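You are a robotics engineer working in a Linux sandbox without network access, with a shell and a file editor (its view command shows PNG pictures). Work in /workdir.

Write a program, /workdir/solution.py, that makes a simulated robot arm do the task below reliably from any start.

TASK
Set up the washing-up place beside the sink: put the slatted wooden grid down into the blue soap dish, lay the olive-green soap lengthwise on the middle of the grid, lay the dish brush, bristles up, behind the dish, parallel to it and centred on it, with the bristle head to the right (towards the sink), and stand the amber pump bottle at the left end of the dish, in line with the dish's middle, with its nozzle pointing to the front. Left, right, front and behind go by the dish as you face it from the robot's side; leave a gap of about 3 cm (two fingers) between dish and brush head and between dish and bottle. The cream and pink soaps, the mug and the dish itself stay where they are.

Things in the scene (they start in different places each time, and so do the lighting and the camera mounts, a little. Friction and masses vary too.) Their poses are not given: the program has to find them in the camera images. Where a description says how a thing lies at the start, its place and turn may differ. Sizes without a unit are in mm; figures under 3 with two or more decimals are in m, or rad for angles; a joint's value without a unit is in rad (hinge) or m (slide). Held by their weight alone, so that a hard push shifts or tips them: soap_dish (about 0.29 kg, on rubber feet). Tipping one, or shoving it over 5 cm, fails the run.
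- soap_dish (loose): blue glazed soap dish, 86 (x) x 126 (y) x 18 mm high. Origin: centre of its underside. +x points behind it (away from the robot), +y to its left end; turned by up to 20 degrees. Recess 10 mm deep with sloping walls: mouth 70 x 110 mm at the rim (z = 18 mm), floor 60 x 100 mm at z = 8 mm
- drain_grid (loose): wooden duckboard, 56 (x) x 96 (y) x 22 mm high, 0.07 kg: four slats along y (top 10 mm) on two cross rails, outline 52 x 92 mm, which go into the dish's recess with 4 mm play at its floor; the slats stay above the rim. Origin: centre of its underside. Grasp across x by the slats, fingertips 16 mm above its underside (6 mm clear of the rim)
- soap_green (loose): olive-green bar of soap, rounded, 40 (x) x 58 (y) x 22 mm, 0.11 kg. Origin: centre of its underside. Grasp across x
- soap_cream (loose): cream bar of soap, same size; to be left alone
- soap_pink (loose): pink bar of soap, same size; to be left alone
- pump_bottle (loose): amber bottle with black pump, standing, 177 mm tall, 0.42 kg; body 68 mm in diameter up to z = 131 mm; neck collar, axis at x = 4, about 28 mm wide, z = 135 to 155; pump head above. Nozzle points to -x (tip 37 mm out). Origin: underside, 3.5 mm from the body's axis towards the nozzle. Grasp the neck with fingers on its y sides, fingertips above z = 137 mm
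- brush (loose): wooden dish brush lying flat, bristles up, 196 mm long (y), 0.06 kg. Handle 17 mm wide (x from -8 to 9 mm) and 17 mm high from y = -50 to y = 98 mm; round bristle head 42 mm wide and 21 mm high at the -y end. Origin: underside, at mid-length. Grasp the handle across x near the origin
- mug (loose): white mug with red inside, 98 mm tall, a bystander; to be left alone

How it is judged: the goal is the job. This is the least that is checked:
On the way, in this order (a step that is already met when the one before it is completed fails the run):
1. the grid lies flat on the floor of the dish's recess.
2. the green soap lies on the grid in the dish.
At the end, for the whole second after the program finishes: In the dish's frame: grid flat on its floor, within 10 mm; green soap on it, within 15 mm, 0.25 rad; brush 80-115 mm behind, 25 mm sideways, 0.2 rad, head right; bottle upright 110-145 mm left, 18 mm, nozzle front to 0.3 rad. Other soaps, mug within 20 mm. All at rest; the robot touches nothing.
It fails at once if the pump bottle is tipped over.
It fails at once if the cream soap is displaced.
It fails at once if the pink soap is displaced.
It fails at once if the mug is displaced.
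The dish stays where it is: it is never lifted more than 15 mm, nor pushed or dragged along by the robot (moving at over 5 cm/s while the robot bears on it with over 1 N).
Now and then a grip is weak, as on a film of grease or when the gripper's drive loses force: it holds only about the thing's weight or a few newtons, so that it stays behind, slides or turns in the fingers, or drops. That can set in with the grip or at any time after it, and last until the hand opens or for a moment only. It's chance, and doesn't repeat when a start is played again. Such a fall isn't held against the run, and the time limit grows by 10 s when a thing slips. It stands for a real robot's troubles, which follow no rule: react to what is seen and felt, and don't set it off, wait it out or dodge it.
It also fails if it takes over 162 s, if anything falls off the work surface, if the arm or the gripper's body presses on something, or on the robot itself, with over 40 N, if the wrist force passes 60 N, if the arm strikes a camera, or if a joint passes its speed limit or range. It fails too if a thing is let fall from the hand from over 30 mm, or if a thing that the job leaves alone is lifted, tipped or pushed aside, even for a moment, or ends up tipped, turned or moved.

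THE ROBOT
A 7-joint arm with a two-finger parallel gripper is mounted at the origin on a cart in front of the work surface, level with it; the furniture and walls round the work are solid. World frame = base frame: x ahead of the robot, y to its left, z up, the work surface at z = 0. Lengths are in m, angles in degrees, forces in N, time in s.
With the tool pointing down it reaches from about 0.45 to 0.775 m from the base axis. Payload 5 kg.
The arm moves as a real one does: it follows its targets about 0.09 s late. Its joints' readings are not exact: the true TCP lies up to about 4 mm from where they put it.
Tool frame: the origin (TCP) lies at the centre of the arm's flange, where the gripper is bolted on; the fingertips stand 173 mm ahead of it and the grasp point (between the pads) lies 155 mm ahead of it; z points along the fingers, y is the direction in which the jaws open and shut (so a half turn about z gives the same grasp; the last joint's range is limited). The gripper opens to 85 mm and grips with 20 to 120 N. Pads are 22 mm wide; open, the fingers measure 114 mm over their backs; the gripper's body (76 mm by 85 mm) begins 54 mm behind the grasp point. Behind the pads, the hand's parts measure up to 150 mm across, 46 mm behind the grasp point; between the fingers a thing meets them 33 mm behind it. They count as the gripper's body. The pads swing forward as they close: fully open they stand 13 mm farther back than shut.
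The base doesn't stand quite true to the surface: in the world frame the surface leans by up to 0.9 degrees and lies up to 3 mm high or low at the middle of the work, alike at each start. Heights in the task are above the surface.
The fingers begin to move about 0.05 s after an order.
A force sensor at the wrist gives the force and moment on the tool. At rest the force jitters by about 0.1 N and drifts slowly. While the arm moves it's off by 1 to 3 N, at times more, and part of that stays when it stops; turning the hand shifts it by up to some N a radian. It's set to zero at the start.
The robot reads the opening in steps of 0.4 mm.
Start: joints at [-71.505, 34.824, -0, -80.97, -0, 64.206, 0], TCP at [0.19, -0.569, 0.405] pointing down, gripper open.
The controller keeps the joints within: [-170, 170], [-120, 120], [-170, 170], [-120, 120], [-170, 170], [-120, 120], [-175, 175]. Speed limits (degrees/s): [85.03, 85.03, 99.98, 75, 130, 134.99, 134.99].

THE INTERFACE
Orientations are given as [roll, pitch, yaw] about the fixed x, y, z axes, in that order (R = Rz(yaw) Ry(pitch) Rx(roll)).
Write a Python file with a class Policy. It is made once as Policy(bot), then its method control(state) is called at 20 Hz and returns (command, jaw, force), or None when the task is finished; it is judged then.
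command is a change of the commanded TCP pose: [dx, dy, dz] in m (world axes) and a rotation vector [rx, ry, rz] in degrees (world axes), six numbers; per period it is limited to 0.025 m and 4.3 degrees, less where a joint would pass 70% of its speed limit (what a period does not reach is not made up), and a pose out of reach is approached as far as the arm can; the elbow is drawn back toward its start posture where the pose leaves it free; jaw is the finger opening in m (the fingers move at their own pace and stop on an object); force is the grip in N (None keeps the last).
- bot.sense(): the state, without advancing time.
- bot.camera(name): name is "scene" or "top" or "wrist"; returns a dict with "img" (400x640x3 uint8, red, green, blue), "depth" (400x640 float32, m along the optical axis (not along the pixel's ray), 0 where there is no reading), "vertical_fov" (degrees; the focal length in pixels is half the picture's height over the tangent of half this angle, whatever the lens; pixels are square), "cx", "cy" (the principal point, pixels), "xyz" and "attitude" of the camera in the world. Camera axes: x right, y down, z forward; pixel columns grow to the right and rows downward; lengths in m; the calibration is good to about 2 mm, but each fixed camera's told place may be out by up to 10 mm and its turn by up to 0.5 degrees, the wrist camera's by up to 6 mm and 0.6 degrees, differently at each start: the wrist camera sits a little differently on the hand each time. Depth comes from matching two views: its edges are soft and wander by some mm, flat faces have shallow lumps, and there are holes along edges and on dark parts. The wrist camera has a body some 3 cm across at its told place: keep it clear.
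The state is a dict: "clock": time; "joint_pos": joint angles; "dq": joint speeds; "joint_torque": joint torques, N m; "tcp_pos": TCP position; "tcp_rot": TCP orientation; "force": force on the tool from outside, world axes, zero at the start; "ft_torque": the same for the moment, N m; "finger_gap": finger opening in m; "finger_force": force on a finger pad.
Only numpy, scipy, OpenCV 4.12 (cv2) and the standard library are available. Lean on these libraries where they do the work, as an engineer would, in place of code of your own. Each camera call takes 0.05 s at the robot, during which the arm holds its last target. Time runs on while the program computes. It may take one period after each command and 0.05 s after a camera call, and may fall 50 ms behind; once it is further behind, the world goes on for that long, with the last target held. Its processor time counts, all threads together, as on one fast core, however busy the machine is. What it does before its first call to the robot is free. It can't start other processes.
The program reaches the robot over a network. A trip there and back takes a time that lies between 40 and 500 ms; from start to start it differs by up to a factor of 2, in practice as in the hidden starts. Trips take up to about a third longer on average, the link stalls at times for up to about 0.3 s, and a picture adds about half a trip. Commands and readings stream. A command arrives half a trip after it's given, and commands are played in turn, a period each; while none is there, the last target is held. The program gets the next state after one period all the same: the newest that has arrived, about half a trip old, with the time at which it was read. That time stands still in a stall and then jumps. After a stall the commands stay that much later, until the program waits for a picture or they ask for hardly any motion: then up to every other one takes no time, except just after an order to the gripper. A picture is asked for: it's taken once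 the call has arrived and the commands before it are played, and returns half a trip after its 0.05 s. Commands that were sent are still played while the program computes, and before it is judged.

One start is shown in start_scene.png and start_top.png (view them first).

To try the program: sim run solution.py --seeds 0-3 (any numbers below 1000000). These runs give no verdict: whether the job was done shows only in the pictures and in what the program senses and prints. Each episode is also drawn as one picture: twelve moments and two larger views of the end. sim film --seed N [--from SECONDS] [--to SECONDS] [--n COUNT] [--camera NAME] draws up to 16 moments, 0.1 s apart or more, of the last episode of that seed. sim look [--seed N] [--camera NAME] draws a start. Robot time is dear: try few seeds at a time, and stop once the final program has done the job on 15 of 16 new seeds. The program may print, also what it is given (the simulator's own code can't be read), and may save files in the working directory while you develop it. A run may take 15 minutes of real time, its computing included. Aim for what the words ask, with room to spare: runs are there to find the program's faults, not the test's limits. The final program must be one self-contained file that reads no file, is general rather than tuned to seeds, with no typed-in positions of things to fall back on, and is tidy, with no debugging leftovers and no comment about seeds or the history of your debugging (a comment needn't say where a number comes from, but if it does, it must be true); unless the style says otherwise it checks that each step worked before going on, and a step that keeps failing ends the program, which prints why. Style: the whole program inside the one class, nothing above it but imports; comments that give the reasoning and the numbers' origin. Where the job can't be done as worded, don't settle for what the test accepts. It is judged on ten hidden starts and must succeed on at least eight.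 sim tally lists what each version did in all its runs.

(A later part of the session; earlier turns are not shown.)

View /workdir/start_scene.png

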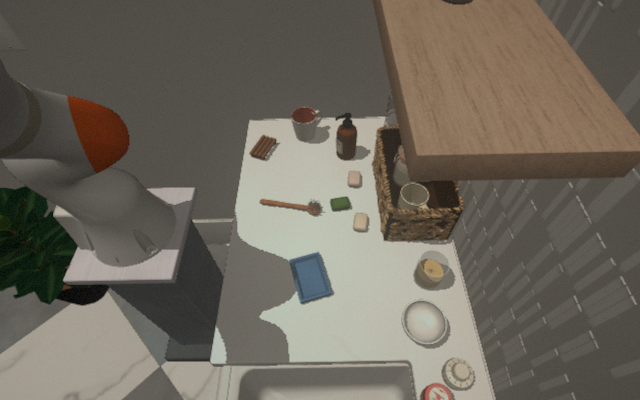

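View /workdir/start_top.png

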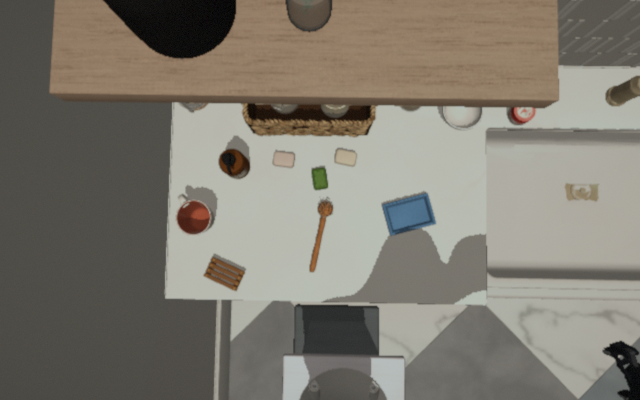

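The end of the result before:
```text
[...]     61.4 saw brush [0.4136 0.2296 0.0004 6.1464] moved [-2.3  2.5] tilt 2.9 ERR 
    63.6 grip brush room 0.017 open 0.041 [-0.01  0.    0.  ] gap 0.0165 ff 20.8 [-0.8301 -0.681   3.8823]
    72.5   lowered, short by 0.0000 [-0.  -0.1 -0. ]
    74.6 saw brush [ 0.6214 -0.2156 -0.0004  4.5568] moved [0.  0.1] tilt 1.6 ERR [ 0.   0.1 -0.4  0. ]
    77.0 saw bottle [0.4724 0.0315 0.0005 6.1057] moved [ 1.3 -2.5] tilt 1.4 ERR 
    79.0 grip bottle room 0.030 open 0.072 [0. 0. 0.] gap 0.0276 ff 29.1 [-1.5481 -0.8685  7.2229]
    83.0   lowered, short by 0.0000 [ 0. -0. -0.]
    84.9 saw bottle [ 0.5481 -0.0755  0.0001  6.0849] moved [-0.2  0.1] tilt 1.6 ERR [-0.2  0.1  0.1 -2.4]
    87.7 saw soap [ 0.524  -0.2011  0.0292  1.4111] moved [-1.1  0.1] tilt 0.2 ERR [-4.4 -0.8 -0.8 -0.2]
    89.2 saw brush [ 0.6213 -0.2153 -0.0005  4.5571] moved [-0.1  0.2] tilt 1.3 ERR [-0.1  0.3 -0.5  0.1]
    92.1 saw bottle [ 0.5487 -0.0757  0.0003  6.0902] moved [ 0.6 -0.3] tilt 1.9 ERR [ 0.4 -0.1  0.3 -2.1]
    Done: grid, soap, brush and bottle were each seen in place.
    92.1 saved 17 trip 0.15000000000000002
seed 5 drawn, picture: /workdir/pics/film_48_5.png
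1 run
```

```bash
cd /workdir; sed -n 1,470p solution.py
```

```bash
cd /workdir; sed -n '471,$p' solution.py; awk 'length>120' solution.py | wc -l
```

```text
import itertools
from types import SimpleNamespace

import cv2
import numpy as np
from scipy.optimize import least_squares
from scipy.sparse import csr_matrix
from scipy.sparse.csgraph import dijkstra
from scipy.spatial import Delaunay, KDTree
from scipy.spatial.transform import Rotation
from scipy.stats import theilslopes


class Policy:
    """Sets up the washing-up place: grid into the dish, soap on the grid, brush behind, bottle left.

    The top camera gives a rough map. The wrist camera, calibrated on the fingertips, measures each
    thing before it is gripped, in the hand, and again once it is put down; a thing that is not in
    its place then (after a slip, say) is simply fetched again from wherever it lies.

    The job is written as generators that yield one command per period. All poses are
    [x, y, z, yaw] (m, rad) in the counter's frame: the base frame, tilted and raised onto the
    counter. The tool always points straight at the counter. A thing's z is that of its underside,
    and its yaw is that of the tool's x axis when it is gripped (the jaws close across that axis):
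    along the grid and the soap, towards the brush's head, away from the bottle's nozzle.
    """

    class GiveUp(Exception):
        """A step keeps failing; the message says why."""

    class Alarm(Exception):
        """The grip or the wrist force is not as it should be; carries the TCP pose it was felt at."""

    PERIOD = 0.05
    OPEN = 0.085
    ATTEMPTS = 5

    # Seen from above, a thing is a union of rounded boxes, sized from the task's description:
    # (centre along its axis, half length, half width, corner radius, height).
    SHAPES = {
        "dish": [(0, 0.043, 0.063, 0.004, 0.018)],
        "grid": [(0, 0.048, 0.028, 0.001, 0.022)],
        "soap": [(0, 0.029, 0.020, 0.007, 0.022)],
        "soap on edge": [(0, 0.029, 0.011, 0.005, 0.040)],
        "soap on end": [(0, 0.020, 0.011, 0.005, 0.058)],
        "brush": [(-0.019, 0.079, 0.0085, 0.006, 0.017), (0.077, 0.021, 0.021, 0.021, 0.021)],
        "bottle": [(0, 0.034, 0.034, 0.034, 0.135)],
        # The bottle's pump head and nozzle; their widths are measured in wrist pictures.
        "pump": [(0, 0.0105, 0.0105, 0.0105, 0.177), (-0.0205, 0.0205, 0.004, 0.003, 0.177)],
    }
    # How far below its top a thing's outline runs, seen from straight above: its edges are rounded.
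    OUTLINE_DROP = {"dish": 0.001, "grid": 0, "soap": 0.007, "brush": 0.005, "pump": 0.003}
    # Hue (degrees) once the counter is made white. Measured: dish 208, soap 90, wood
    # 22 to 27; the mug's inside, at 10 to 13, stays out.
    HUES = {"dish": (185, 235), "grid": (16, 45), "soap": (62, 135), "brush": (16, 45)}

    # width, top: of the part gripped. tip: fingertip height above the underside. force: the least
    # for light things, so that they slide in the pads before the wrist is overloaded.
    # lift: carrying height, low so that a thing that slips has little height to tumble from, yet
    # 20 mm over the rim (18 mm) or the grid in the dish (30 mm), which a sinking thing must not hit.
    # sag: how far it may sink in the fingers before it is put down and gripped anew.
    # shifts: grip places along the axis, best first (the brush's head draws its balance point).
    # goal: pose in the dish's frame. Brush: 43 + 30 gap + 21; bottle: 63 + 30 gap + 34.
    JOBS = {
        "grid": SimpleNamespace(width=0.056, top=0.022, tip=0.0145, force=20, lift=0.038, sag=0.005, half=0.048,
                                shifts=(0, 0.012, -0.012, 0.024, -0.024, 0.034, -0.034),
                                symmetric=True, goal=(0, 0, 0.008, -np.pi / 2)),
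        "soap": SimpleNamespace(width=0.040, top=0.022, tip=0.005, force=20, lift=0.050, sag=0.008, half=0.029,
                                shifts=(0, 0.008, -0.008), symmetric=True, goal=(0, 0, 0.030, -np.pi / 2)),
        "brush": SimpleNamespace(width=0.017, top=0.017, tip=0.004, force=20, lift=0.025, sag=0.008, half=0.098,
                                 shifts=(0.01, -0.005, 0.025, -0.02, 0.036, -0.04, -0.06),
                                 symmetric=False, goal=(0.094, 0, 0, -np.pi / 2)),
        "bottle": SimpleNamespace(width=0.028, top=0.177, tip=0.140, force=30, lift=0.010, sag=0.004, half=0.034,
                                  shifts=(0,), symmetric=False, goal=(0, 0.127, 0, 0)),
    }
    # The arm is very stiff (80 N/mm, measured on the counter) and force readings come late, so
    # things are not pressed down but let go this far above their support.
    RELEASE_GAP = 0.001
    METRIC = np.array([1, 1, 1, 0.1])  # A turn counts as the way swept 0.1 m from the tool's axis.
    WRIST_RADIUS = 0.085  # The wrist counts as a ball, 126 mm above the TCP.
    SLACK = 0.002  # Overlap with the map that is put down to its 4 mm cells.
    MARGIN = 0.015  # Room kept round the hand and its load on the way: thrice the map's error.

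    def __init__(self, bot):
        self.bot = bot
        self.script = None
        self.state = None
        self.jaw, self.grip = self.OPEN, 20
        self.lean, self.level = Rotation.identity(), 0.0  # Counter frame in the base frame.
        self.camera_turn, self.camera_shift = Rotation.identity(), np.zeros(3)  # Wrist camera's errors.
        self.delay = 0.7  # From a command to the news of its effect; the worst stated until measured.
        self.things = {}
        self.nozzle_known = self.troubled = False
        self.nudges = {}  # Shifts of goals that a bystander stands in, in the dish's frame.
        self.clutter = np.zeros((0, 3))  # x, y, height of everything else that stands about.

    def control(self, state):
        self.state = state
        if self.script is None:
            self.script = self.job()
        try:
            return next(self.script), self.jaw, self.grip
        except StopIteration:
            print("Done: grid, soap, brush and bottle were each seen in place.")
        except self.GiveUp as why:
            print(f"Stopped: {why}.")
        return None

    # ------------------------------------------------------------------ the job

    def job(self):
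        self.adopt_pose()
        self.note_mount()
        self.survey()
        yield from self.calibrate()
        todo = list(self.JOBS)
        while todo:
            name = self.next_thing(todo)
            yield from self.deliver(name)
            todo.remove(name)
        if self.troubled:  # What fell may have knocked what was already in place; the dish holds the grid.
            for name in ("soap", "brush", "bottle"):
                yield from self.deliver(name)

    def next_thing(self, todo):
        """The first thing in the task's order that has room, at its start and at its goal."""
        room = {}
        for name in todo:
            if name == "soap" and "grid" in todo:
                continue
            room[name] = min(self.choose_grasp(name).room, self.room_at_goal(name))
            if room[name] > 0.004:
                return name
        return max(room, key=room.get)

    def deliver(self, name):
        """Moves a thing until it is seen to be in its place."""
        if not self.JOBS[name].symmetric and name not in self.nudges:  # Bound for the open counter.
            yield from self.clear_goal(name)
        fault = self.fault(name, (yield from self.inspect(name, self.choose_grasp(name).pick[3])))
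        for attempt in range(self.ATTEMPTS):
            if fault is None:
                return
            if attempt > 0:
                print(f"The {name} is not in place: {fault}.")
                self.troubled = True
            yield from self.transfer(name)
            fault = self.fault(name, (yield from self.inspect(name, self.pose[3])))
        if fault is not None:
            raise self.GiveUp(f"after {self.ATTEMPTS} attempts the {name} is not in place: {fault}")

    def goal(self, name):
        x, y, z, yaw = self.JOBS[name].goal
        dish = self.things["dish"]
        return dish + np.r_[self.turn(np.array([x, y]) + self.nudges.get(name, 0), dish[3]), z, yaw]

    def clear_goal(self, name):
        """If a bystander reaches into a goal, moves the goal as little as leaves 5 mm between them:
        at most 14 mm each way, beyond which the thing would no longer be in its place."""
        def room(nudge):
            self.nudges[name] = np.array(nudge)
            return self.distance(name, self.goal(name), self.clutter[:, :2]).min()

        if room((0, 0)) > 0.015:
            return
        goal = self.goal(name)
        nearest = self.clutter[np.argmin(self.distance(name, goal, self.clutter[:, :2]))]
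        view = yield from self.look(nearest, self.pose[3], back=0.05, height=0.265)
        self.update_clutter(view)
        nudges = itertools.product(np.arange(-0.014, 0.0141, 0.002), np.arange(-0.010, 0.0141, 0.002))
        best = max(nudges, key=lambda nudge: min(room(nudge), 0.005) - 0.1 * np.hypot(*nudge))
        if room(best) < 0:
            raise self.GiveUp(f"something that must stay where it is takes up the {name}'s place")
        if np.hypot(*best) > 0.001:
            print(f"A bystander is in the way: the {name} goes {1000 * np.hypot(*best):.0f} mm beside its proper place.")

    def fault(self, name, tilt):
        """What is wrong with the thing's place, or None. 6.5 mm lets the grid use its play; a goal
        that had to be shifted leaves less to spare."""
        error = self.things[name] - self.goal(name)
        angle = abs(self.wrap(error[3], np.pi if self.JOBS[name].symmetric else 2 * np.pi))
        if np.hypot(*error[:2]) > (0.0065 if np.linalg.norm(self.nudges.get(name, 0)) < 0.008 else 0.0035):
            return f"{1000 * np.hypot(*error[:2]):.0f} mm off"
        if angle > np.radians(6):
            return f"turned by {np.degrees(angle):.0f} degrees"
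        # A grid with one rail on the rim lies 5 mm high and leans by 6 degrees or more.
        if abs(error[2]) > 0.003 or (name == "grid" and tilt > np.radians(2.5)):
            return f"{1000 * error[2]:.0f} mm high, leaning {np.degrees(tilt):.0f} degrees"
        return None

    def transfer(self, name):
        """One attempt at moving a thing. Ends with the hand empty and the thing's likely place noted."""
        job, grasp = self.JOBS[name], self.choose_grasp(name)
        if min(grasp.room, self.room_at_goal(name)) < -self.SLACK:
            raise self.GiveUp(f"there is no room to grip the {name} or to put it down")
        yield from self.preshape(grasp.opening)
        yield from self.travel(self.above(name, grasp.pick, grasp.opening))
        yield from self.move([grasp.pick], speed=0.08)
        yield from self.settle()
        yield from self.set_jaw(0, job.force)
        if abs(self.state["finger_gap"] - grasp.width) > 0.006:
            print(f"The fingers closed to {1000 * self.state['finger_gap']:.0f} mm, which is not the {name}.")
        else:
            yield from self.carry(name, grasp)
        yield from self.set_jaw(grasp.release)
        yield from self.move([self.above(name, self.pose, grasp.release)], speed=0.12)

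    def carry(self, name, grasp):
        """Lifts the gripped thing and lowers it at its goal, or where it is if the grip gives way."""
        job = self.JOBS[name]
        route = self.plan_carry(name, grasp)
        # A bottle that sinks onto the counter is dragged by its neck until the arm can react.
        # 30 mm of that leans it by 12 degrees, under half of what tips it.
        speed = min(0.10, 0.030 / (self.delay + 0.1)) if name == "bottle" else 0.2
        yield from self.move([route.pop(0)], speed=0.06)
        hold = yield from self.in_hand(name, grasp)
        for _ in range(self.ATTEMPTS):
            # A failing grip ends the trip, unless that would mean putting the thing on a bystander.
            over_bystander = self.distance(name, self.load_pose(grasp, self.pose, 0), self.clutter[:, :2]).min() < 0
            if not route or hold is None or not (self.secure(name, hold) or over_bystander):
                break
            calm = self.state
            try:
                while route:  # A thing that has sunk in the fingers is carried that much higher.
                    yield from self.move([route[0] + [0, 0, hold.sag, 0]], speed, lambda: self.feel(name, calm))
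                    route.pop(0)
            except self.Alarm as alarm:
                yield from self.move([alarm.args[0]], speed)  # Going back also rights a dragged bottle.
            hold = yield from self.in_hand(name, grasp)

        if hold is None:
            print(f"The {name} slipped out of the fingers.")
            self.things[name] = self.load_pose(grasp, self.pose, 0)
            return
        if route:
            print(f"The {name} is slipping: putting it down to grip it anew.")
            target = self.pose.copy()
            self.things[name] = self.load_pose(grasp, target, 0)
            self.things[name][2] = self.support_under(name)
        else:
            target = grasp.place.copy()
            self.things[name] = self.load_pose(grasp, target, self.goal(name)[2])
            slid = hold.front - grasp.half - grasp.offset[0]
            if job.symmetric and 0.002 < abs(slid) < 0.02:  # It sits off the planned grip, lengthwise.
                target[:2] -= self.turn([slid, 0], target[3])
            elif name == "bottle":  # It hangs a degree aslant, its foot a measured 3 mm away from the nozzle.
                target[:2] -= self.turn([0.003, 0], self.things[name][3])
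        target[2] = min(self.pose[2], self.things[name][2] + grasp.hang + hold.sag + self.RELEASE_GAP)
        yield from self.lower(target)

    def secure(self, name, hold):
        """Whether the grip is good for carrying on: firm, and with most of its hold on the thing left."""
        job = self.JOBS[name]
        return hold.sag < job.sag and self.state["finger_force"] > 0.5 * job.force

    def feel(self, name, calm):
        """Raises an alarm at a failing grip or a knock, going by the state at rest. Only the bottle
        (4 N) is heavy enough for its weight to be missed: at its pace that reading scatters by under 1 N."""
        change = self.state["force"] - calm["force"]
        if (self.state["finger_gap"] < calm["finger_gap"] - 0.003 or self.state["finger_force"] < 0.5 * calm["finger_force"]
                or np.linalg.norm(change) > 10 or (name == "bottle" and change[2] > 1.6)):
            raise self.Alarm(self.measured_pose())

    def lower(self, target):
        """Down to the release pose, the last 5 mm slowly; an early touch ends the descent there."""
        rest = self.state["force"][2]

        def touch():
            if self.state["force"][2] - rest > 6:
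                raise self.Alarm(self.measured_pose())

        try:
            yield from self.move([np.r_[target[:2], min(self.pose[2], target[2] + 0.005), target[3]]], 0.05, touch)
            yield from self.move([target], 0.01, touch)
            yield from self.settle(touch)
        except self.Alarm as alarm:
            yield from self.move([alarm.args[0] + [0, 0, 0.0005, 0]], 0.05)
            yield from self.settle()

    def tip_over(self, found):
        """Lays a soap that stands on a narrow face flat again, with the shut fingers. It is so slippery
        that a slow push only slides it; a brisk one near its top, rising a little, sets it turning."""
        print(f"Found the {found.shape}: tipping it over.")
        height = self.SHAPES[found.shape][0][4]
        top, points, options = found.pose[2] + height, self.obstacles(without="soap"), []
        self.things["soap"] = np.r_[found.pose[:2], top - self.JOBS["soap"].top, found.pose[3]]
        for side, flip in itertools.product((-np.pi / 2, np.pi / 2), (0, np.pi)):
            heading = found.pose[3] + side
            # The fingers meet the soap 22 mm from its middle.
            stroke = [self.tool_pose(found.pose[:2] - self.turn([way, 0], heading), top - below + self.tip(0), heading + flip)
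                      for way, below in ((0.045, 0.018), (-0.01, 0.004))]
            landing = found.pose + np.r_[self.turn([0.025 + height / 2, 0], heading), 0, 0]
            room = min(self.hand_room(self.sample(stroke, 0.01), 0, points).min(),
                       self.distance("soap", landing, self.clutter[:, :2]).min() - 0.01)
            free = np.clip(self.distance("soap", landing, points[:, :2]).min(), 0, 0.01)
            options.append((min(room, 0.01) + 0.3 * free - 0.0005 * abs(stroke[0][3] - self.pose[3]), room, stroke, landing))
        _, room, stroke, landing = max(options, key=lambda option: option[0])
        if room < 0:
            raise self.GiveUp(f"there is no room to tip over the {found.shape}")
        yield from self.preshape(0)
        yield from self.travel(self.above("soap", stroke[0], 0))
        yield from self.move(stroke[:1], speed=0.08)
        yield from self.move(stroke[1:], speed=0.3)
        yield from self.move([self.above("soap", self.pose, 0)], speed=0.08)
        self.things["soap"] = landing

    def load_pose(self, grasp, tool, z):
        return np.r_[tool[:2] + self.turn(grasp.offset[:2], tool[3]), z, tool[3] + grasp.offset[2]]

    def support_under(self, name):
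        """Height of whatever lies under a thing's footprint."""
        points = self.obstacles(without=name)
        under = self.distance(name, self.things[name], points[:, :2]) < 0.002
        return points[under, 2].max(initial=0.0)

    # ------------------------------------------------------------------ looking

    def note_mount(self):
        """The wrist camera's told place and attitude in the tool's frame."""
        picture = self.bot.camera("wrist")
        self.mount_place = self.attitude.inv().apply(picture["xyz"] - self.state["tcp_pos"])
        self.mount_turn = self.attitude.inv() * Rotation.from_euler("xyz", picture["attitude"], degrees=True)

    def survey(self):
        """Rough places of the things, the shelf and the clutter, from the top camera."""
        view = self.top_view()
        x, y, z = view.points[np.isfinite(view.height)].T
        shelf = (z > 0.45) & (x > 0.55) & (abs(y) < 0.25)
        # Its lower front edge; the board is 42 mm thick (measured with the scene camera).
        self.shelf = np.percentile(x[shelf], 2), np.median(z[shelf]) - 0.042
        for name in ("dish", *self.JOBS):
            self.things[name] = self.find_from_top(view, name)
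        self.things["dish"][3] = self.wrap(self.things["dish"][3], np.pi)
        self.things["bottle"][3] = self.things["dish"][3]  # The nozzle is too small to see from there.
        # Where a thing would fall off the counter: the sink and the floor in front.
        rows, columns = np.nonzero(view.height[::3, ::3] < -0.03)
        self.void = cv2.perspectiveTransform(3.0 * np.c_[columns, rows][None], np.linalg.inv(self.plane_to_image(view, 0)))[0]
        self.clutter = self.bridge(self.clutter_in(view, step=0.03, allowance=0.007))

    def top_view(self):
        picture = self.bot.camera("top")
        attitude = Rotation.from_euler("xyz", picture["attitude"], degrees=True)
        return self.make_view(picture, picture["xyz"], attitude, picture["xyz"][:2])

    def find_from_top(self, view, name):
        """Searches all of the counter that the arm can reach in front of the shelf."""
        found = self.find(view, name, (0.25, -0.6), (self.shelf[0] + 0.04, 0.6), 0.003)
        if found is None:
            raise self.GiveUp(f"the {name} is nowhere to be seen lying as it should")
        return found.pose

    def calibrate(self):
        """Looks at the dish with the hand at two turns; fits the wrist camera, the counter and the dish."""
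        rough = self.things["dish"]
        pictures, corners = [], []
        for turn in (-90, 0, 45):
            yaw = rough[3] + np.radians(turn)
            look = self.look_pose(rough, [yaw], back=0.02, heights=(0.28, 0.31, 0.35))
            yield from self.travel(look)
            pictures.append((yield from self.snap()))
            corners += self.finger_corners(pictures[-1])
            if len(pictures) > 1 and len({side for side, _ in corners}) == 2:
                break
        else:
            raise self.GiveUp("the fingertips cannot be made out, so the wrist camera cannot be calibrated")
        world = self.to_world(self.pose[:3])
        self.fit_camera(pictures, corners)
        self.level = self.wrist_view(pictures[-1]).ground
        self.pose[:3] = self.to_counter(world)

        views = [self.wrist_view(picture) for picture in pictures]
        seen = [self.find_near(view, "dish") for view in views]
        seen = [found.pose for found in seen if found is not None]
        if not seen:
            raise self.GiveUp("the wrist camera does not find the dish")
        dish = np.r_[np.mean(seen, axis=0)[:2], 0, np.mean([self.wrap(pose[3], np.pi) for pose in seen])]
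        # The top camera's error is mostly one shift, common to its whole map.
        shift = dish[:2] - rough[:2]
        for pose in self.things.values():
            pose[:2] += shift
        self.clutter[:, :2] += shift
        self.void += shift
        self.things["dish"] = dish
        for view in views:
            self.update_clutter(view, allowance=0.015)

    def finger_corners(self, picture):
        """Pixel of the inner front corner of each open fingertip that stands out from its background."""
        corners = []
        bright = picture["img"].max(axis=2).astype(float)
        near = ((picture["depth"] > 0) & (picture["depth"] < 0.175)).astype(np.uint8)
        near = cv2.morphologyEx(near, cv2.MORPH_OPEN, np.ones((3, 3), np.uint8))

        def edge(profile):
            """Where a profile that starts inside the finger is half way up to the background."""
            inside = profile[:2].mean()
            first = np.argmax(profile > inside + 20)
            if first < 2 or first + 3 >= len(profile) or profile[first + 3] < inside + 40:
                return np.nan
            rise = np.maximum.accumulate(profile[first - 1:first + 4])
            return first - 1 + np.interp((inside + profile[first + 3]) / 2, rise, np.arange(5))

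        for side in (-1, 1):
            # 6 mm and 0.6 degrees of error move the corner by less than 30 pixels.
            u, v = self.project_corner(picture, side, np.zeros(6)).astype(int) - 30
            rows, columns = np.nonzero(near[v:v + 70, u:u + 60])
            if len(rows) < 50:
                continue
            top = v + rows.min()
            inner = u + side * (side * columns[rows < rows.min() + 20]).min()
            rows = np.arange(top + 9, top + 27)
            across = inner + side * np.arange(7, -10, -1)
            flank = across[0] - side * np.array([edge(bright[row, across]) for row in rows])
            along = np.arange(top + 9, top - 9, -1)
            end = along[0] - np.array([edge(bright[along, inner + side * k]) for k in range(5, 11)])
            good = np.isfinite(flank)
            if good.sum() >= 12 and np.isfinite(end).sum() >= 4:
                slope, intercept = theilslopes(flank[good], rows[good], method="joint")[:2]
                row = np.nanmedian(end)
                corners.append((side, np.array([intercept + slope * row, row])))
        return corners

    def project_corner(self, picture, side, error):
        """That corner's pixel for a camera that is off its told mount by (shift, rotation vector)."""
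        # The pads are 22 mm wide, but their edges are rounded. Where the corner appears to be was
        # measured by viewing the dish from opposite sides (x) and by touching the counter (z).
        corner = np.array([0.0097, side * self.OPEN / 2, self.tip(self.OPEN) - 0.0005])
        seen = (Rotation.from_rotvec(error[3:]) * self.mount_turn).inv().apply(corner - self.mount_place - error[:3])
        return seen[:2] / seen[2] * self.focal(picture) + [picture["cx"], picture["cy"]]

    def fit_camera(self, pictures, corners):
        """The fingertips fix the camera's place and roll. Its tilt turns with the hand while the
        counter's lean does not, so the counter's normal in two views gives both."""
        normals = [self.wrist_view(picture).normal for picture in pictures]
        tools = [self.tool_at(picture)[1] for picture in pictures]

        def misfit(p):
            turn, up = Rotation.from_rotvec(p[3:6]), Rotation.from_rotvec([*p[6:], 0]).apply([0, 0, 1])
            pixels = [(self.project_corner(pictures[0], side, p[:6]) - pixel) / 0.3 for side, pixel in corners]
            tilts = [((tool * turn * tool.inv()).apply(normal) - up)[:2] / 0.001
                     for tool, normal in zip(tools, normals)]
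            return np.concatenate([*pixels, *tilts, p[:3] / 0.006, p[3:6] / 0.01])

        p = least_squares(misfit, np.zeros(8), loss="soft_l1", x_scale=0.005).x
        if abs(p[:3]).max() > 0.012 or abs(p[3:]).max() > 0.035:
            raise self.GiveUp("the wrist camera's calibration gives errors far beyond the stated ones")
        self.camera_shift, self.camera_turn = p[:3], Rotation.from_rotvec(p[3:6])
        self.lean = Rotation.from_rotvec([*p[6:], 0])

    def inspect(self, name, yaw):
        """Measures a thing with the wrist camera, if possible with the hand at the given yaw; notes
        its pose and returns how much it leans."""
        # With the camera over a thing, its outline is that of its top. The brush is so long that it
        # needs more height, as does a thing that was not where expected. The open fingers pass
        # 11 mm over the pump.
        back, height = {"grid": (0.025, 0.265), "soap": (0.035, 0.265), "brush": (0.012, 0.3), "bottle": (0.045, 0.348)}[name]
        missed = False
        for _ in range(7):
            pose = self.things[name]
            view = yield from self.look(pose, yaw, back, max(height, 0.33) if missed else height)
            found = self.find_near(view, name)
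            if found is None:
                if missed:
                    self.things[name] = self.find_from_top(self.top_view(), name)
                missed = True
                continue
            self.things[name], missed = found.pose, False
            self.nozzle_known |= name == "bottle"
            if np.hypot(*(found.pose - pose)[:2]) > 0.025:
                continue  # So far from the expected spot it is seen slantwise, perhaps cut off.
```

```text
            if found.shape.startswith("soap on"):
                yield from self.tip_over(found)
                continue
            self.update_clutter(view)
            return found.tilt
        raise self.GiveUp(f"the {name} is not found, or not lying as it should")

    def look(self, spot, yaw, back, height):
        """Brings the open hand over a spot, turned or raised further if it must, and takes a picture."""
        yaws = yaw + np.radians([0, 30, -30, 60, -60, 90, -90, 180])
        yield from self.travel(self.look_pose(spot, yaws, back, (height, height + 0.015, max(height + 0.03, 0.33), 0.375)))
        yield from self.preshape(self.OPEN)
        return self.wrist_view((yield from self.snap()))

    def in_hand(self, name, grasp):
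        """How the gripped thing sits, or None if it is gone: how far its lowest point hangs below
        the planned height (sag), and where its front end is along the tool's x axis."""
        picture = yield from self.snap()
        job = self.JOBS[name]
        if self.state["finger_gap"] < grasp.width - 0.009:
            return None
        view = self.wrist_view(picture, fit=False)
        x, y = self.turn(view.points[..., :2] - self.pose[:2], -self.pose[3]).transpose(2, 0, 1)
        drop = self.pose[2] - grasp.hang + job.top - view.height
        half_width = 0.005 if name in ("brush", "bottle") else grasp.width / 2 - 0.005
        # Between the pads, below the palm and above whatever lies beneath, there is only the thing.
        mine = (abs(y) < half_width) & (drop > (-0.006 if name == "bottle" else -0.025)) & (drop < 0.028)
        # The top's profile in 3 mm slices, along the part of it that is flat.
        span = {"brush": 0.03, "bottle": 0.009}.get(name, grasp.half - 0.009)
        centre = grasp.offset[0] if job.symmetric else 0
        x, drop = x[mine], drop[mine]
        slices = [(s, drop[abs(x - s) < 0.0015]) for s in centre + np.arange(-span, span, 0.003)]
        profile = np.array([(s, np.percentile(d, 30)) for s, d in slices if len(d) > 8])
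        if len(profile) < 4:  # Something is between the fingers, but not at all as it should be.
            return SimpleNamespace(sag=0.02, front=grasp.offset[0] + grasp.half)
        slope, middle = theilslopes(profile[:, 1], profile[:, 0], method="joint")[:2]
        # Less than 2 mm or 2 degrees is within what the shapes and the depth can account for.
        sag = (abs(middle) if abs(middle) > 0.002 else 0) + (abs(slope) * (grasp.half + abs(grasp.offset[0])) if abs(slope) > 0.035 else 0)
        top = abs(drop - middle - slope * x) < 0.008
        return SimpleNamespace(sag=sag, front=np.percentile(x[top], 99.7))

    def snap(self):
        """A wrist picture with the arm at rest. The call waits for all commands to be played."""
        yield from self.wait(5)
        picture = self.bot.camera("wrist")
        yield from self.wait(1)
        return picture

    # ------------------------------------------------------------------ pictures

    @staticmethod
    def focal(picture):
        return picture["img"].shape[0] / 2 / np.tan(np.radians(picture["vertical_fov"]) / 2)

    def tool_at(self, picture):
        """The TCP's place and attitude (base frame) at the moment of a wrist picture."""
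        attitude = Rotation.from_euler("xyz", picture["attitude"], degrees=True) * self.mount_turn.inv()
        return picture["xyz"] - attitude.apply(self.mount_place), attitude

    def wrist_view(self, picture, fit=True):
        place, tool = self.tool_at(picture)
        origin = place + tool.apply(self.mount_place + self.camera_shift)
        attitude = tool * self.camera_turn * self.mount_turn
        view = self.make_view(picture, origin, attitude, self.to_counter(place)[:2] if fit else None)
        if fit:  # Such pictures are taken with the hand open: blank the fingers, the palm and their soft edges.
            error = np.r_[self.camera_shift, self.camera_turn.as_rotvec()]
            (left, row), (right, _) = (self.project_corner(picture, side, error).astype(int) for side in (-1, 1))
            view.usable[row - 10:, :left + 12] = view.usable[row - 10:, right - 12:] = False
            view.usable[row + 75:] = False
        return view

    def make_view(self, picture, origin, attitude, pivot):
        """A picture as points and colour classes. Given a pivot, the counter in it is fitted and the
        view levelled about that spot, so that heights count from the counter as it is seen there."""
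        origin, attitude = self.to_counter(origin), self.lean.inv() * attitude
        depth = cv2.medianBlur(picture["depth"], 5)
        depth = np.where(depth > 0, depth, np.nan)
        focal = self.focal(picture)
        lens = np.array([[focal, 0, picture["cx"]], [0, focal, picture["cy"]], [0, 0, 1]])
        v, u = np.indices(depth.shape, dtype=np.float32)
        local = np.dstack([(u - picture["cx"]) / focal * depth, (v - picture["cy"]) / focal * depth, depth])
        sample = attitude.apply(local[::5, ::5].reshape(-1, 3)) + origin
        counter = (abs(sample[:, 2]) < 0.035) & (sample[:, 0] > 0.25)
        normal, ground = np.array([0, 0, 1.0]), 0.0
        if pivot is not None:
            if counter.sum() < 300:
                raise self.GiveUp("too little of the counter is in view")
            rows, z = np.c_[sample[counter, :2] - pivot, np.ones(counter.sum())], sample[counter, 2]
            misfit = z - np.median(z)
            for _ in range(6):  # Trimmed fit: most of what lies at this height is counter.
                keep = abs(misfit) < 2.5 * np.median(abs(misfit))
                plane = np.linalg.lstsq(rows[keep], z[keep], rcond=None)[0]
                misfit = z - rows @ plane
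            normal, ground = np.array([-plane[0], -plane[1], 1]), plane[2]
            upright = Rotation.align_vectors([0, 0, 1], normal)[0]
            origin = upright.apply(origin - [*pivot, ground]) + [*pivot, 0]
            attitude = upright * attitude
        points = local @ attitude.as_matrix().T + origin

        # Colours are taken relative to the white counter's, which takes out the light's tint.
        image = cv2.GaussianBlur(picture["img"].astype(np.float32), (3, 3), 0.6)
        pale = image[::5, ::5].reshape(-1, 3)[counter if counter.any() else slice(None)]
        pale = pale[pale.min(axis=1) >= np.percentile(pale.min(axis=1), 60)]
        hue, saturation, value = cv2.split(cv2.cvtColor(image / np.median(pale, axis=0), cv2.COLOR_RGB2HSV))
        saturation[saturation * value < 0.03] = 0  # In black parts it is all noise.
        return SimpleNamespace(points=points, height=points[..., 2], depth=depth, origin=origin, normal=normal,
                               projection=lens @ attitude.inv().as_matrix(), ground=ground, hue=hue,
                               saturation=saturation, value=value, usable=np.ones(depth.shape, bool))

    def mask(self, view, name, saturation):
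        """Pixels that may belong to a thing. Glare can turn the bottle grey, so it goes by its height
        and by being darker than the counter and the mug; the other things go by colour."""
        height = view.height
        if name == "pump":  # Above the collar.
            mask = (view.value < 0.65) & (height > 0.163) & (height < 0.19)
        elif name == "bottle":  # Its dark parts leave holes in the depth.
            mask = (view.value < 0.65) & (height > 0.07) & (height < 0.2) | (view.value < 0.3) & np.isnan(height)
        else:  # Shadows can be tinted, but they have no height.
            low, high = self.HUES[name.split()[0]]
            mask = ((view.saturation > saturation) & (view.hue > low) & (view.hue < high)
                    & ~(height < 0.002) & ~(height > (0.1 if "soap" in name else 0.07)))
        # Closes gaps of 6 mm: between the slats, among the bristles, round the brush's metal ring.
        pixels = 0.003 * abs(np.linalg.det(view.projection)) ** 0.5 / (view.origin[2] - self.SHAPES[name][0][4])
        kernel = np.ones((2 * round(pixels) + 1,) * 2, np.uint8)
        return cv2.morphologyEx((mask & view.usable).astype(np.uint8), cv2.MORPH_CLOSE, kernel)

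    @staticmethod
    def plane_to_image(view, z):
        """The homography from (x, y) at height z to pixels."""
        return view.projection @ np.c_[np.eye(3)[:, :2], [0, 0, z] - view.origin]

    def find_near(self, view, name):
        """The best match near where a thing is expected. A soap that fell may stand on a narrow face."""
        xy = self.things[name][:2]
        reach, cell = (0.07, 0.001) if name == "bottle" else (0.16, 0.002)
        shapes = {"bottle": ["pump"], "soap": ["soap", "soap on edge", "soap on end"]}.get(name, [name])
        matches = filter(None, (self.find(view, shape, xy - reach, xy + reach, cell) for shape in shapes))
        found = max(matches, key=lambda match: match.score, default=None)
        if found is not None:
            found.pose[2] += view.ground
        return found

    def find(self, view, name, low, high, cell):
        """A shape's pose, tilt and score within the box low..high, or None: the best template match on the
        mask as seen from straight above, refined by fitting the shape to the mask's outline."""
        # The things' saturation is 0.45 or more, but as little as 0.2 under glare; the counter's is 0.
        mask, parts = self.mask(view, name, 0.12), self.SHAPES[name]
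        close = view.origin[2] < 0.5
        # The top camera sees a flank too, which centres the outline at half the height, or at two
        # thirds for the bottle, whose foot is masked out.
        top = parts[0][4]
        outline_z = top - self.OUTLINE_DROP[name.split()[0]] if close else top * (0.67 if name == "bottle" else 0.5)
        base = 0.0
        if close and "soap" in name:  # Nothing else is green, so the mask tells how high it lies.
            heights = view.height[(mask > 0) & np.isfinite(view.height)]
            base = np.percentile(heights, 80) - top if len(heights) else -1
            if base < -0.008:
                return None
        radius = int(max(np.hypot(abs(part[0]) + part[1], part[2]) for part in parts) / cell) + 4
        corner = np.asarray(low) - radius * cell
        size = ((np.asarray(high) - low) / cell).astype(int) + 2 * radius
        warp = self.plane_to_image(view, base + outline_z) @ [[cell, 0, corner[0]], [0, cell, corner[1]], [0, 0, 1]]
        plan = cv2.warpPerspective(mask.astype(np.float32), warp, size, flags=cv2.INTER_LINEAR | cv2.WARP_INVERSE_MAP)
        cells = np.dstack(np.meshgrid(*[np.arange(-radius, radius + 1) * cell] * 2))
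        best, pose = 0.0, None
        sweep = {"bottle": 1, "brush": 360, "pump": 360}.get(name, 180)
        for yaw in np.radians(np.arange(0, sweep, 5)):
            distance = self.distance(name, [0, 0, 0, yaw], cells)
            inside, ring = distance < 0, (distance > cell) & (distance < 4 * cell)
            template = (inside / inside.sum() - 0.7 * ring / ring.sum()).astype(np.float32)
            _, score, _, at = cv2.minMaxLoc(cv2.matchTemplate(plan, template, cv2.TM_CCORR))
            if score > best:
                best, pose = score, np.r_[low + np.array(at) * cell, 0, yaw]
        if best < 0.5:
            return None
        if name == "bottle":
            return SimpleNamespace(shape=name, pose=pose, tilt=0.0, score=best)

        # The outline is drawn at half the saturation that the thing shows in this picture.
        rows, columns = np.nonzero(mask)
        points = view.points[rows, columns]
        own = view.saturation[rows, columns][self.distance(name, pose, points[:, :2]) < 0]
        if len(own) == 0:
            return None
        mask = self.mask(view, name, np.clip(0.5 * np.median(own), 0.1, 0.3))
        tilt = 0.0
        if close:  # Only the wrist camera is near enough to tell heights to a millimetre.
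            pose[2], tilt = self.fit_top(name, pose, points)
        outline = np.vstack(cv2.findContours(mask, cv2.RETR_LIST, cv2.CHAIN_APPROX_NONE)[0]).astype(float)
        edge = cv2.perspectiveTransform(outline, np.linalg.inv(self.plane_to_image(view, pose[2] + outline_z)))[:, 0]
        for band in (3 * cell, 1.5 * cell):
            near = edge[abs(self.distance(name, pose, edge)) < band]
            if len(near) < 20:
                break
            # The fourth unknown takes up the mask being fatter or thinner than the thing.
            guess, leeway = np.array([pose[0], pose[1], pose[3], 0]), np.array([band, band, 0.12, cell])
            pose[[0, 1, 3]] = least_squares(lambda p: self.distance(name, [p[0], p[1], 0, p[2]], near) - p[3], guess,
                                            bounds=(guess - leeway, guess + leeway), x_scale=leeway,
                                            loss="cauchy", f_scale=cell / 2).x[:3]
        return SimpleNamespace(shape=name, pose=pose, tilt=tilt, score=best)

    def fit_top(self, name, pose, points):
        """Height of a thing's underside and its tilt, from the flat of its top."""
        if name == "dish":
            return 0.0, 0.0
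        _, half_length, half_width, _, top = self.SHAPES[name][0]
        local = self.turn(points[:, :2] - pose[:2], -pose[3])
        # One height for each of 4 x 2 patches, from its upper points: the lower lie in gaps or on flanks.
        patch, samples = np.array([0.2 * half_length, 0.4 * half_width]), []
        for centre in itertools.product((-3, -1, 1, 3), (-1, 1)):
            z = points[(abs(local - centre * patch) < patch).all(axis=1) & np.isfinite(points[:, 2]), 2]
            if len(z) > 10:
                samples.append([*(centre * patch), 1, np.percentile(z, 80)])
        if len(samples) < 5:
            return 0.0, 0.0
        plane = np.linalg.lstsq(np.array(samples)[:, :3], np.array(samples)[:, 3], rcond=None)[0]
        # Within 2 mm of a known support the thing lies on it, which is more exact than the depth.
        supports = np.array([0, self.JOBS["grid"].goal[2], self.JOBS["soap"].goal[2]])
        z = plane[2] - top
        nearest = supports[np.argmin(abs(supports - z))]
        return (nearest if abs(nearest - z) < 0.002 else max(z, 0.0)), np.arctan(np.hypot(*plane[:2]))

    def clutter_in(self, view, step, allowance):
        """Points of everything that is farther than `allowance` from the known things. Beside tall
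        things, points across a jump in depth of more than `step` float in the air and are left out."""
        jump = cv2.morphologyEx(np.nan_to_num(view.depth), cv2.MORPH_GRADIENT, np.ones((3, 3), np.uint8))
        solid = (jump < step) | (cv2.dilate(np.nan_to_num(view.height, nan=1.0), np.ones((7, 7), np.uint8)) < 0.04)
        points = view.points[view.usable & solid & (view.height > 0.012) & (view.height < 0.3)]
        points = self.thin(points[(points[:, 0] > 0.27) & (points[:, 0] < 0.85) & (abs(points[:, 1]) < 0.6)])
        for name, pose in self.things.items():
            points = points[self.distance(name, pose, points[:, :2]) > allowance + 0.011 * (name == "bottle")]
< truncated lines 232-377 >
...The elbow's stop keeps the wrist 410 mm from the shoulder, level with which the TCP is at
        # 234 mm. A lower pose has to be reached through that level.
        inside = np.hypot(np.hypot(*poses[:, :2].T), np.maximum(poses[:, 2] - 0.234, 0)) - 0.411
        room = np.min([shelf, inside, self.clearance(poses, self.hand(gap), points)], axis=0)
        return np.where(self.reachable(poses), room, -1.0)

    def tool_pose(self, xy, z, yaw):
        """A TCP pose, with the yaw counted the way round that keeps the last joint in range."""
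        base = np.arctan2(xy[1], xy[0])
        return np.r_[xy, z, base + self.wrap(yaw - base)]

    # ------------------------------------------------------------------ planning

    def look_pose(self, thing, yaws, back, heights):
        """A free pose from which the wrist camera sees a thing, with the TCP about `back` short of
        it. Yaws and heights are given in the order of preference."""
        options = list(itertools.product(enumerate(yaws), enumerate(heights), (0, -0.015, 0.015)))
        poses = [self.tool_pose(thing[:2] - self.turn([back + extra, 0], yaw), height, yaw)
                 for (_, yaw), (_, height), extra in options]
        points = self.obstacles()
        room = np.minimum(self.hand_room(poses, self.jaw, points), self.hand_room(poses, self.OPEN, points))
        effort = [0.001 * i + 0.0007 * j + 0.03 * abs(extra) for (i, _), (j, _), extra in options]
        best = np.argmax(np.minimum(room, 0.012) - effort)
        if room[best] < 0:
            raise self.GiveUp("there is no room to bring the wrist camera over a thing")
        return poses[best]

    def choose_grasp(self, name):
        """The grip (which way round, where, how wide open) with the most room at both ends of the
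        trip; among roomy ones the most central, with the least turning. `offset` is the thing's x, y
        and yaw in the tool's frame, `hang` the TCP's height above its underside."""
        job, thing, goal = self.JOBS[name], self.things[name], self.goal(name)
        points, options = self.obstacles(without=name), []
        at_goal = self.beside_dish(points) if job.symmetric else points
        # (turn of the hand from the thing's axis, width gripped, half length, cost). A soap that lies
        # along a wall leaves room only for a grip on its ends, askew if the last joint's range needs it.
        ways = [(turn, job.width, job.half, 0) for turn in (0, np.pi)]
        if name == "soap":
            ways += [(turn + skew, 2 * job.half, job.width / 2, 0.005 + 0.01 * abs(skew))
                     for turn in (np.pi / 2, -np.pi / 2) for skew in (0, 0.09, -0.09, 0.18, -0.18)]
        # (extra opening, sideways offset). Near a wall the hand stands off to one side and the
        # closing fingers draw the thing to their middle; not so the bottle, which might tip.
        stances = [(0.044, 0), (0.024, 0)] if name == "bottle" else [(0.024, 0), (0.012, 0), (0.026, 0.009), (0.026, -0.009)]
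        # A thing that fell against the dish, or askew into it, may have to be gripped higher up.
        rises = (0, 0.004, 0.008) if name != "grid" and thing[2] > 0.005 else (0,)
        for (turn, width, half, cost), shift, rise in itertools.product(ways, job.shifts, rises):
            if cost > 0 and shift != 0:
                continue
            hang, release = job.tip + rise + self.tip(width), width + (0.024 if name == "bottle" else 0.014)
            picks = [self.tool_pose(thing[:2] + self.turn([shift, side], thing[3]), thing[2] + hang, thing[3] + turn)
                     for _, side in (stances if cost == 0 else stances[:1])]
            places = [self.tool_pose(goal[:2] + self.turn([shift, 0], yaw), goal[2] + hang, yaw + turn)
                      for yaw in goal[3] + np.array([0, np.pi] if job.symmetric else [0])]
            place_rooms = self.hand_room(places, release, at_goal)
            for pick, (play, side) in zip(picks, stances):
                pick_room = self.hand_room(pick, width + play, points)[0]
                for place, place_room in zip(places, place_rooms):
                    effort = (cost + 0.0005 * (abs(pick[3] - self.pose[3]) + abs(place[3] - pick[3]))
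                              + 0.15 * abs(shift - job.shifts[0]) + 0.25 * abs(side) + 0.7 * rise - 0.1 * play)
                    options.append(SimpleNamespace(
                        pick=pick, place=place, width=width, half=half, hang=hang, opening=width + play, release=release,
                        offset=np.array([-shift * np.cos(turn), 0, -turn]), room=min(pick_room, place_room),
                        score=min(pick_room, 0.01) + min(place_room, 0.01) - effort))
        return max(options, key=lambda option: option.score)

    def room_at_goal(self, name):
        """Distance of the thing's goal from the things still to be moved."""
        others = [other for other in self.JOBS if other != name and {other, name} != {"grid", "soap"}]
        points = np.vstack([self.outline(other) for other in others])
        return self.distance(name, self.goal(name), points[:, :2]).min()

    def above(self, name, pose, gap):
        """The pose over a thing at which the fingertips clear it by 12 mm."""
        top = self.things[name][2] + max(part[4] for part in self.SHAPES["pump" if name == "bottle" else name])
        return np.r_[pose[:2], max(pose[2], top + 0.012 + self.tip(self.OPEN if name == "bottle" else gap)), pose[3]]

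    def sample(self, route, step):
        """Evenly spaced poses along a route."""
        route = np.array(route)
        marks = np.r_[0, np.cumsum(np.linalg.norm(np.diff(route, axis=0) * self.METRIC, axis=1))]
        length = np.linspace(0, marks[-1], int(marks[-1] / step) + 2)
        return np.column_stack([np.interp(length, marks, column) for column in route.T])

    def roomy(self, route, room, margin):
        """Whether a route keeps the margin all the way, or about as much as its ends have."""
        have = room(self.sample(route, 0.012))
        return have.min() > max(min(margin, have[0] - 0.002, have[-1] - 0.002), -self.SLACK - 0.002)

    def search(self, start, end, cost):
        """The cheapest level route from start to end for a cost per metre (1 where all is well):
        Dijkstra on a lattice in x, y and yaw, then straightened wherever that costs no more."""
        def price(a, b):
            poses = self.sample([a, b], 0.012)
            return cost(poses).mean() * np.linalg.norm((b - a) * self.METRIC)

        if cost(self.sample([start, end], 0.012)).max() < 1.5:
            return [start, end]
        step = np.array([0.025, 0.025, 1, 0.3])
        low = np.r_[0.25, min(start[1], end[1]) - 0.1, start[2], min(start[3], end[3]) - 0.8]
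        high = np.r_[0.72, max(start[1], end[1]) + 0.1, start[2] + 0.5, max(start[3], end[3]) + 0.8]
        nodes = np.array(list(itertools.product(*map(np.arange, low, high, step))))
        nodes = np.vstack([start, end, nodes[self.reachable(nodes)]])
        rate = np.concatenate([cost(chunk) for chunk in np.array_split(nodes, len(nodes) // 200 + 1)])
        a, b = KDTree(nodes / step).query_pairs(1.01, p=np.inf, output_type="ndarray").T
        weight = np.linalg.norm((nodes[a] - nodes[b]) * self.METRIC, axis=1) * (rate[a] + rate[b]) / 2 + 1e-9
        total, previous = dijkstra(csr_matrix((weight, (a, b)), shape=(len(nodes),) * 2), directed=False,
                                   indices=1, return_predecessors=True)
        if not np.isfinite(total[0]):
            return [start, end]
        path = [0]
        while path[-1] != 1:
            path.append(previous[path[-1]])
        route = [start]
        while len(path) > 1:
            reach = next((k for k in range(len(path) - 1, 1, -1)
                          if price(nodes[path[0]], nodes[path[k]]) < total[path[0]] - total[path[k]] + 0.03), 1)
            path = path[reach:]
            route.append(nodes[path[0]])
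        return route

    def squeeze(self, room):
        """Cost per metre of having so little room: 1 down to the margin, 200 at a touch."""
        return 1 + 200 * np.clip(1 - room / self.MARGIN, 0, 5) ** 2

    def travel(self, end):
        """Takes the empty hand to a pose: directly if it can, else over or round what is in the way."""
        points, start = self.obstacles(), self.pose

        def room(poses):
            return self.hand_room(poses, self.jaw, points)

        def raised(height):
            return [np.r_[pose[:2], max(height, start[2], end[2]), pose[3]] for pose in (start, end)]

        def candidates():
            yield [start, end], self.MARGIN
            for height in (0, 0.3, 0.34, 0.377):  # At the last the open fingers clear the bottle.
                yield [start, raised(height)[1], end], self.MARGIN
                yield [start, *raised(height), end], self.MARGIN
            for height in (0.34, 0.377):  # The former fits under the shelf.
                yield [start, *self.search(*raised(height), lambda poses: self.squeeze(room(poses))), end], 0.005

        for route, margin in candidates():
            if self.roomy(route, room, margin):
                yield from self.move(route[1:], speed=0.3)
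                return
        raise self.GiveUp("there is no free way for the hand")

    def plan_carry(self, name, grasp):
        """A route for the loaded hand, beginning straight above the pick, as low as can be done.
        The load may fall at any moment, so it keeps over bare counter, 70 mm from the edge, where a detour allows."""
        job, points = self.JOBS[name], self.obstacles(without=name)
        if job.symmetric:
            points = self.beside_dish(points)
        load, shadow, void = self.load(name, grasp, grasp.hang), self.load(name, grasp, 1.0), KDTree(self.void)

        def room(poses):
            return np.minimum(self.hand_room(poses, grasp.width, points), self.clearance(poses, load, points))

        def cost(poses):
            over = [np.clip(1 - self.clearance(poses, shadow, below) / self.MARGIN, 0, 1) for below in (points, self.clutter)]
            brink = np.clip(1 - void.query(poses[:, :2], distance_upper_bound=0.07)[0] / 0.07, 0, 1)
            return self.squeeze(room(poses)) + 4 * over[0] + 20 * over[1] + 100 * brink ** 2

        lowest = max(job.lift, self.things[name][2] + 0.012)
        for lift in (lowest, lowest + 0.025, 0.12):  # The last clears the mug.
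            route = self.search(*(np.r_[pose[:2], lift + grasp.hang, pose[3]] for pose in (grasp.pick, grasp.place)), cost)
            if self.roomy(route, room, 0.007):
                return route
        raise self.GiveUp(f"there is no free way to carry the {name}")

    # ------------------------------------------------------------------ moving

    def to_world(self, point):
        return self.lean.apply(point + np.array([0, 0, self.level]))

    def to_counter(self, point):
        return self.lean.inv().apply(point) - [0, 0, self.level]

    def measured_pose(self):
        tool = self.lean.inv() * Rotation.from_euler("xyz", self.state["tcp_rot"], degrees=True)
        x_axis = tool.apply([1, 0, 0])
        place = self.to_counter(self.state["tcp_pos"])
        return self.tool_pose(place[:2], place[2], np.arctan2(x_axis[1], x_axis[0]))

    def adopt_pose(self):
        """With the arm at rest: takes its pose as the commanded one."""
        self.pose = self.measured_pose()
        self.attitude = Rotation.from_euler("xyz", self.state["tcp_rot"], degrees=True)

    def step_to(self, pose):
        attitude = self.lean * Rotation.from_euler("xz", [np.pi, pose[3]])
        command = np.r_[self.lean.apply(pose[:3] - self.pose[:3]), (attitude * self.attitude.inv()).as_rotvec(degrees=True)]
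        self.pose, self.attitude = np.array(pose), attitude
        return command

    def wait(self, periods):
        for _ in range(periods):
            yield np.zeros(6)

    def move(self, route, speed, watch=None):
        """Follows waypoints, slowing at each so that corners are not cut. Joints stay under 55% of
        their speed limits, since the controller drops whatever would take them past 70%."""
        limits = 0.55 * np.array([85, 85, 75, 135, 130])
        for end in route:
            if np.allclose(end, self.pose, atol=1e-5):
                continue
            poses = self.sample([self.pose, end], 0.004)
            times = np.maximum(np.linalg.norm(np.diff(poses[:, :3], axis=0), axis=1) / speed,
                               (abs(np.diff(self.joints(poses), axis=0)) / limits).max(axis=1))
            times = np.r_[0, np.cumsum(np.maximum(times, abs(np.diff(poses[:, 3])) / np.radians(75)))]
            ticks = np.linspace(0, times[-1], int(times[-1] / self.PERIOD) + 2)
            steps = np.diff([np.interp(ticks, times, column) for column in poses.T], axis=1)
            ramp = np.hanning(9 if len(poses) > 16 else 6)[1:-1]
            steps = np.array([np.convolve(row, ramp / ramp.sum()) for row in steps])
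            for pose in self.pose + np.cumsum(steps, axis=1).T:
                yield self.step_to(pose)
                if watch:
                    watch()

    def settle(self, watch=None):
        """Waits for the news that the arm has arrived. If the controller has dropped a part of the
        way, that part is ordered again."""
        for _ in range(2):
            for _ in range(40):
                error = self.measured_pose() - self.pose
                if np.linalg.norm(error[:3]) < 0.0004 and abs(error[3]) < 0.005:
                    return
                yield from self.wait(1)
                if watch:
                    watch()
            target = self.pose
            self.adopt_pose()
            yield from self.move([target], 0.02, watch)
        raise self.GiveUp("the arm does not reach its target")

    def preshape(self, gap):
        """Moves the empty fingers and gives them the time that takes, at a measured 0.15 m/s."""
        periods = int(abs(gap - self.jaw) / 0.15 / self.PERIOD)
        self.jaw = gap
        yield from self.wait(periods)

    def set_jaw(self, gap, force=None):
        """Opens to a gap, or shuts (gap 0) until the fingers have moved and come to rest."""
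        self.jaw, self.grip = gap, force or self.grip
        before, since = self.state["finger_gap"], self.state
        for periods in range(1, 80):
            yield from self.wait(1)
            now = self.state["finger_gap"]
            if gap == 0 and now > before - 0.001:  # How long the fingers take to answer shows the link's delay.
                self.delay = (periods + 1) * self.PERIOD
            if abs(now - since["finger_gap"]) > 0.0005:
                since = self.state
            if gap > 0 and abs(now - gap) < 0.003:
                return
            if gap == 0 and now < before - 0.003 and self.state["clock"] - since["clock"] > 0.25:
                return
        if gap > 0:
            raise self.GiveUp("the fingers do not open")
14
```

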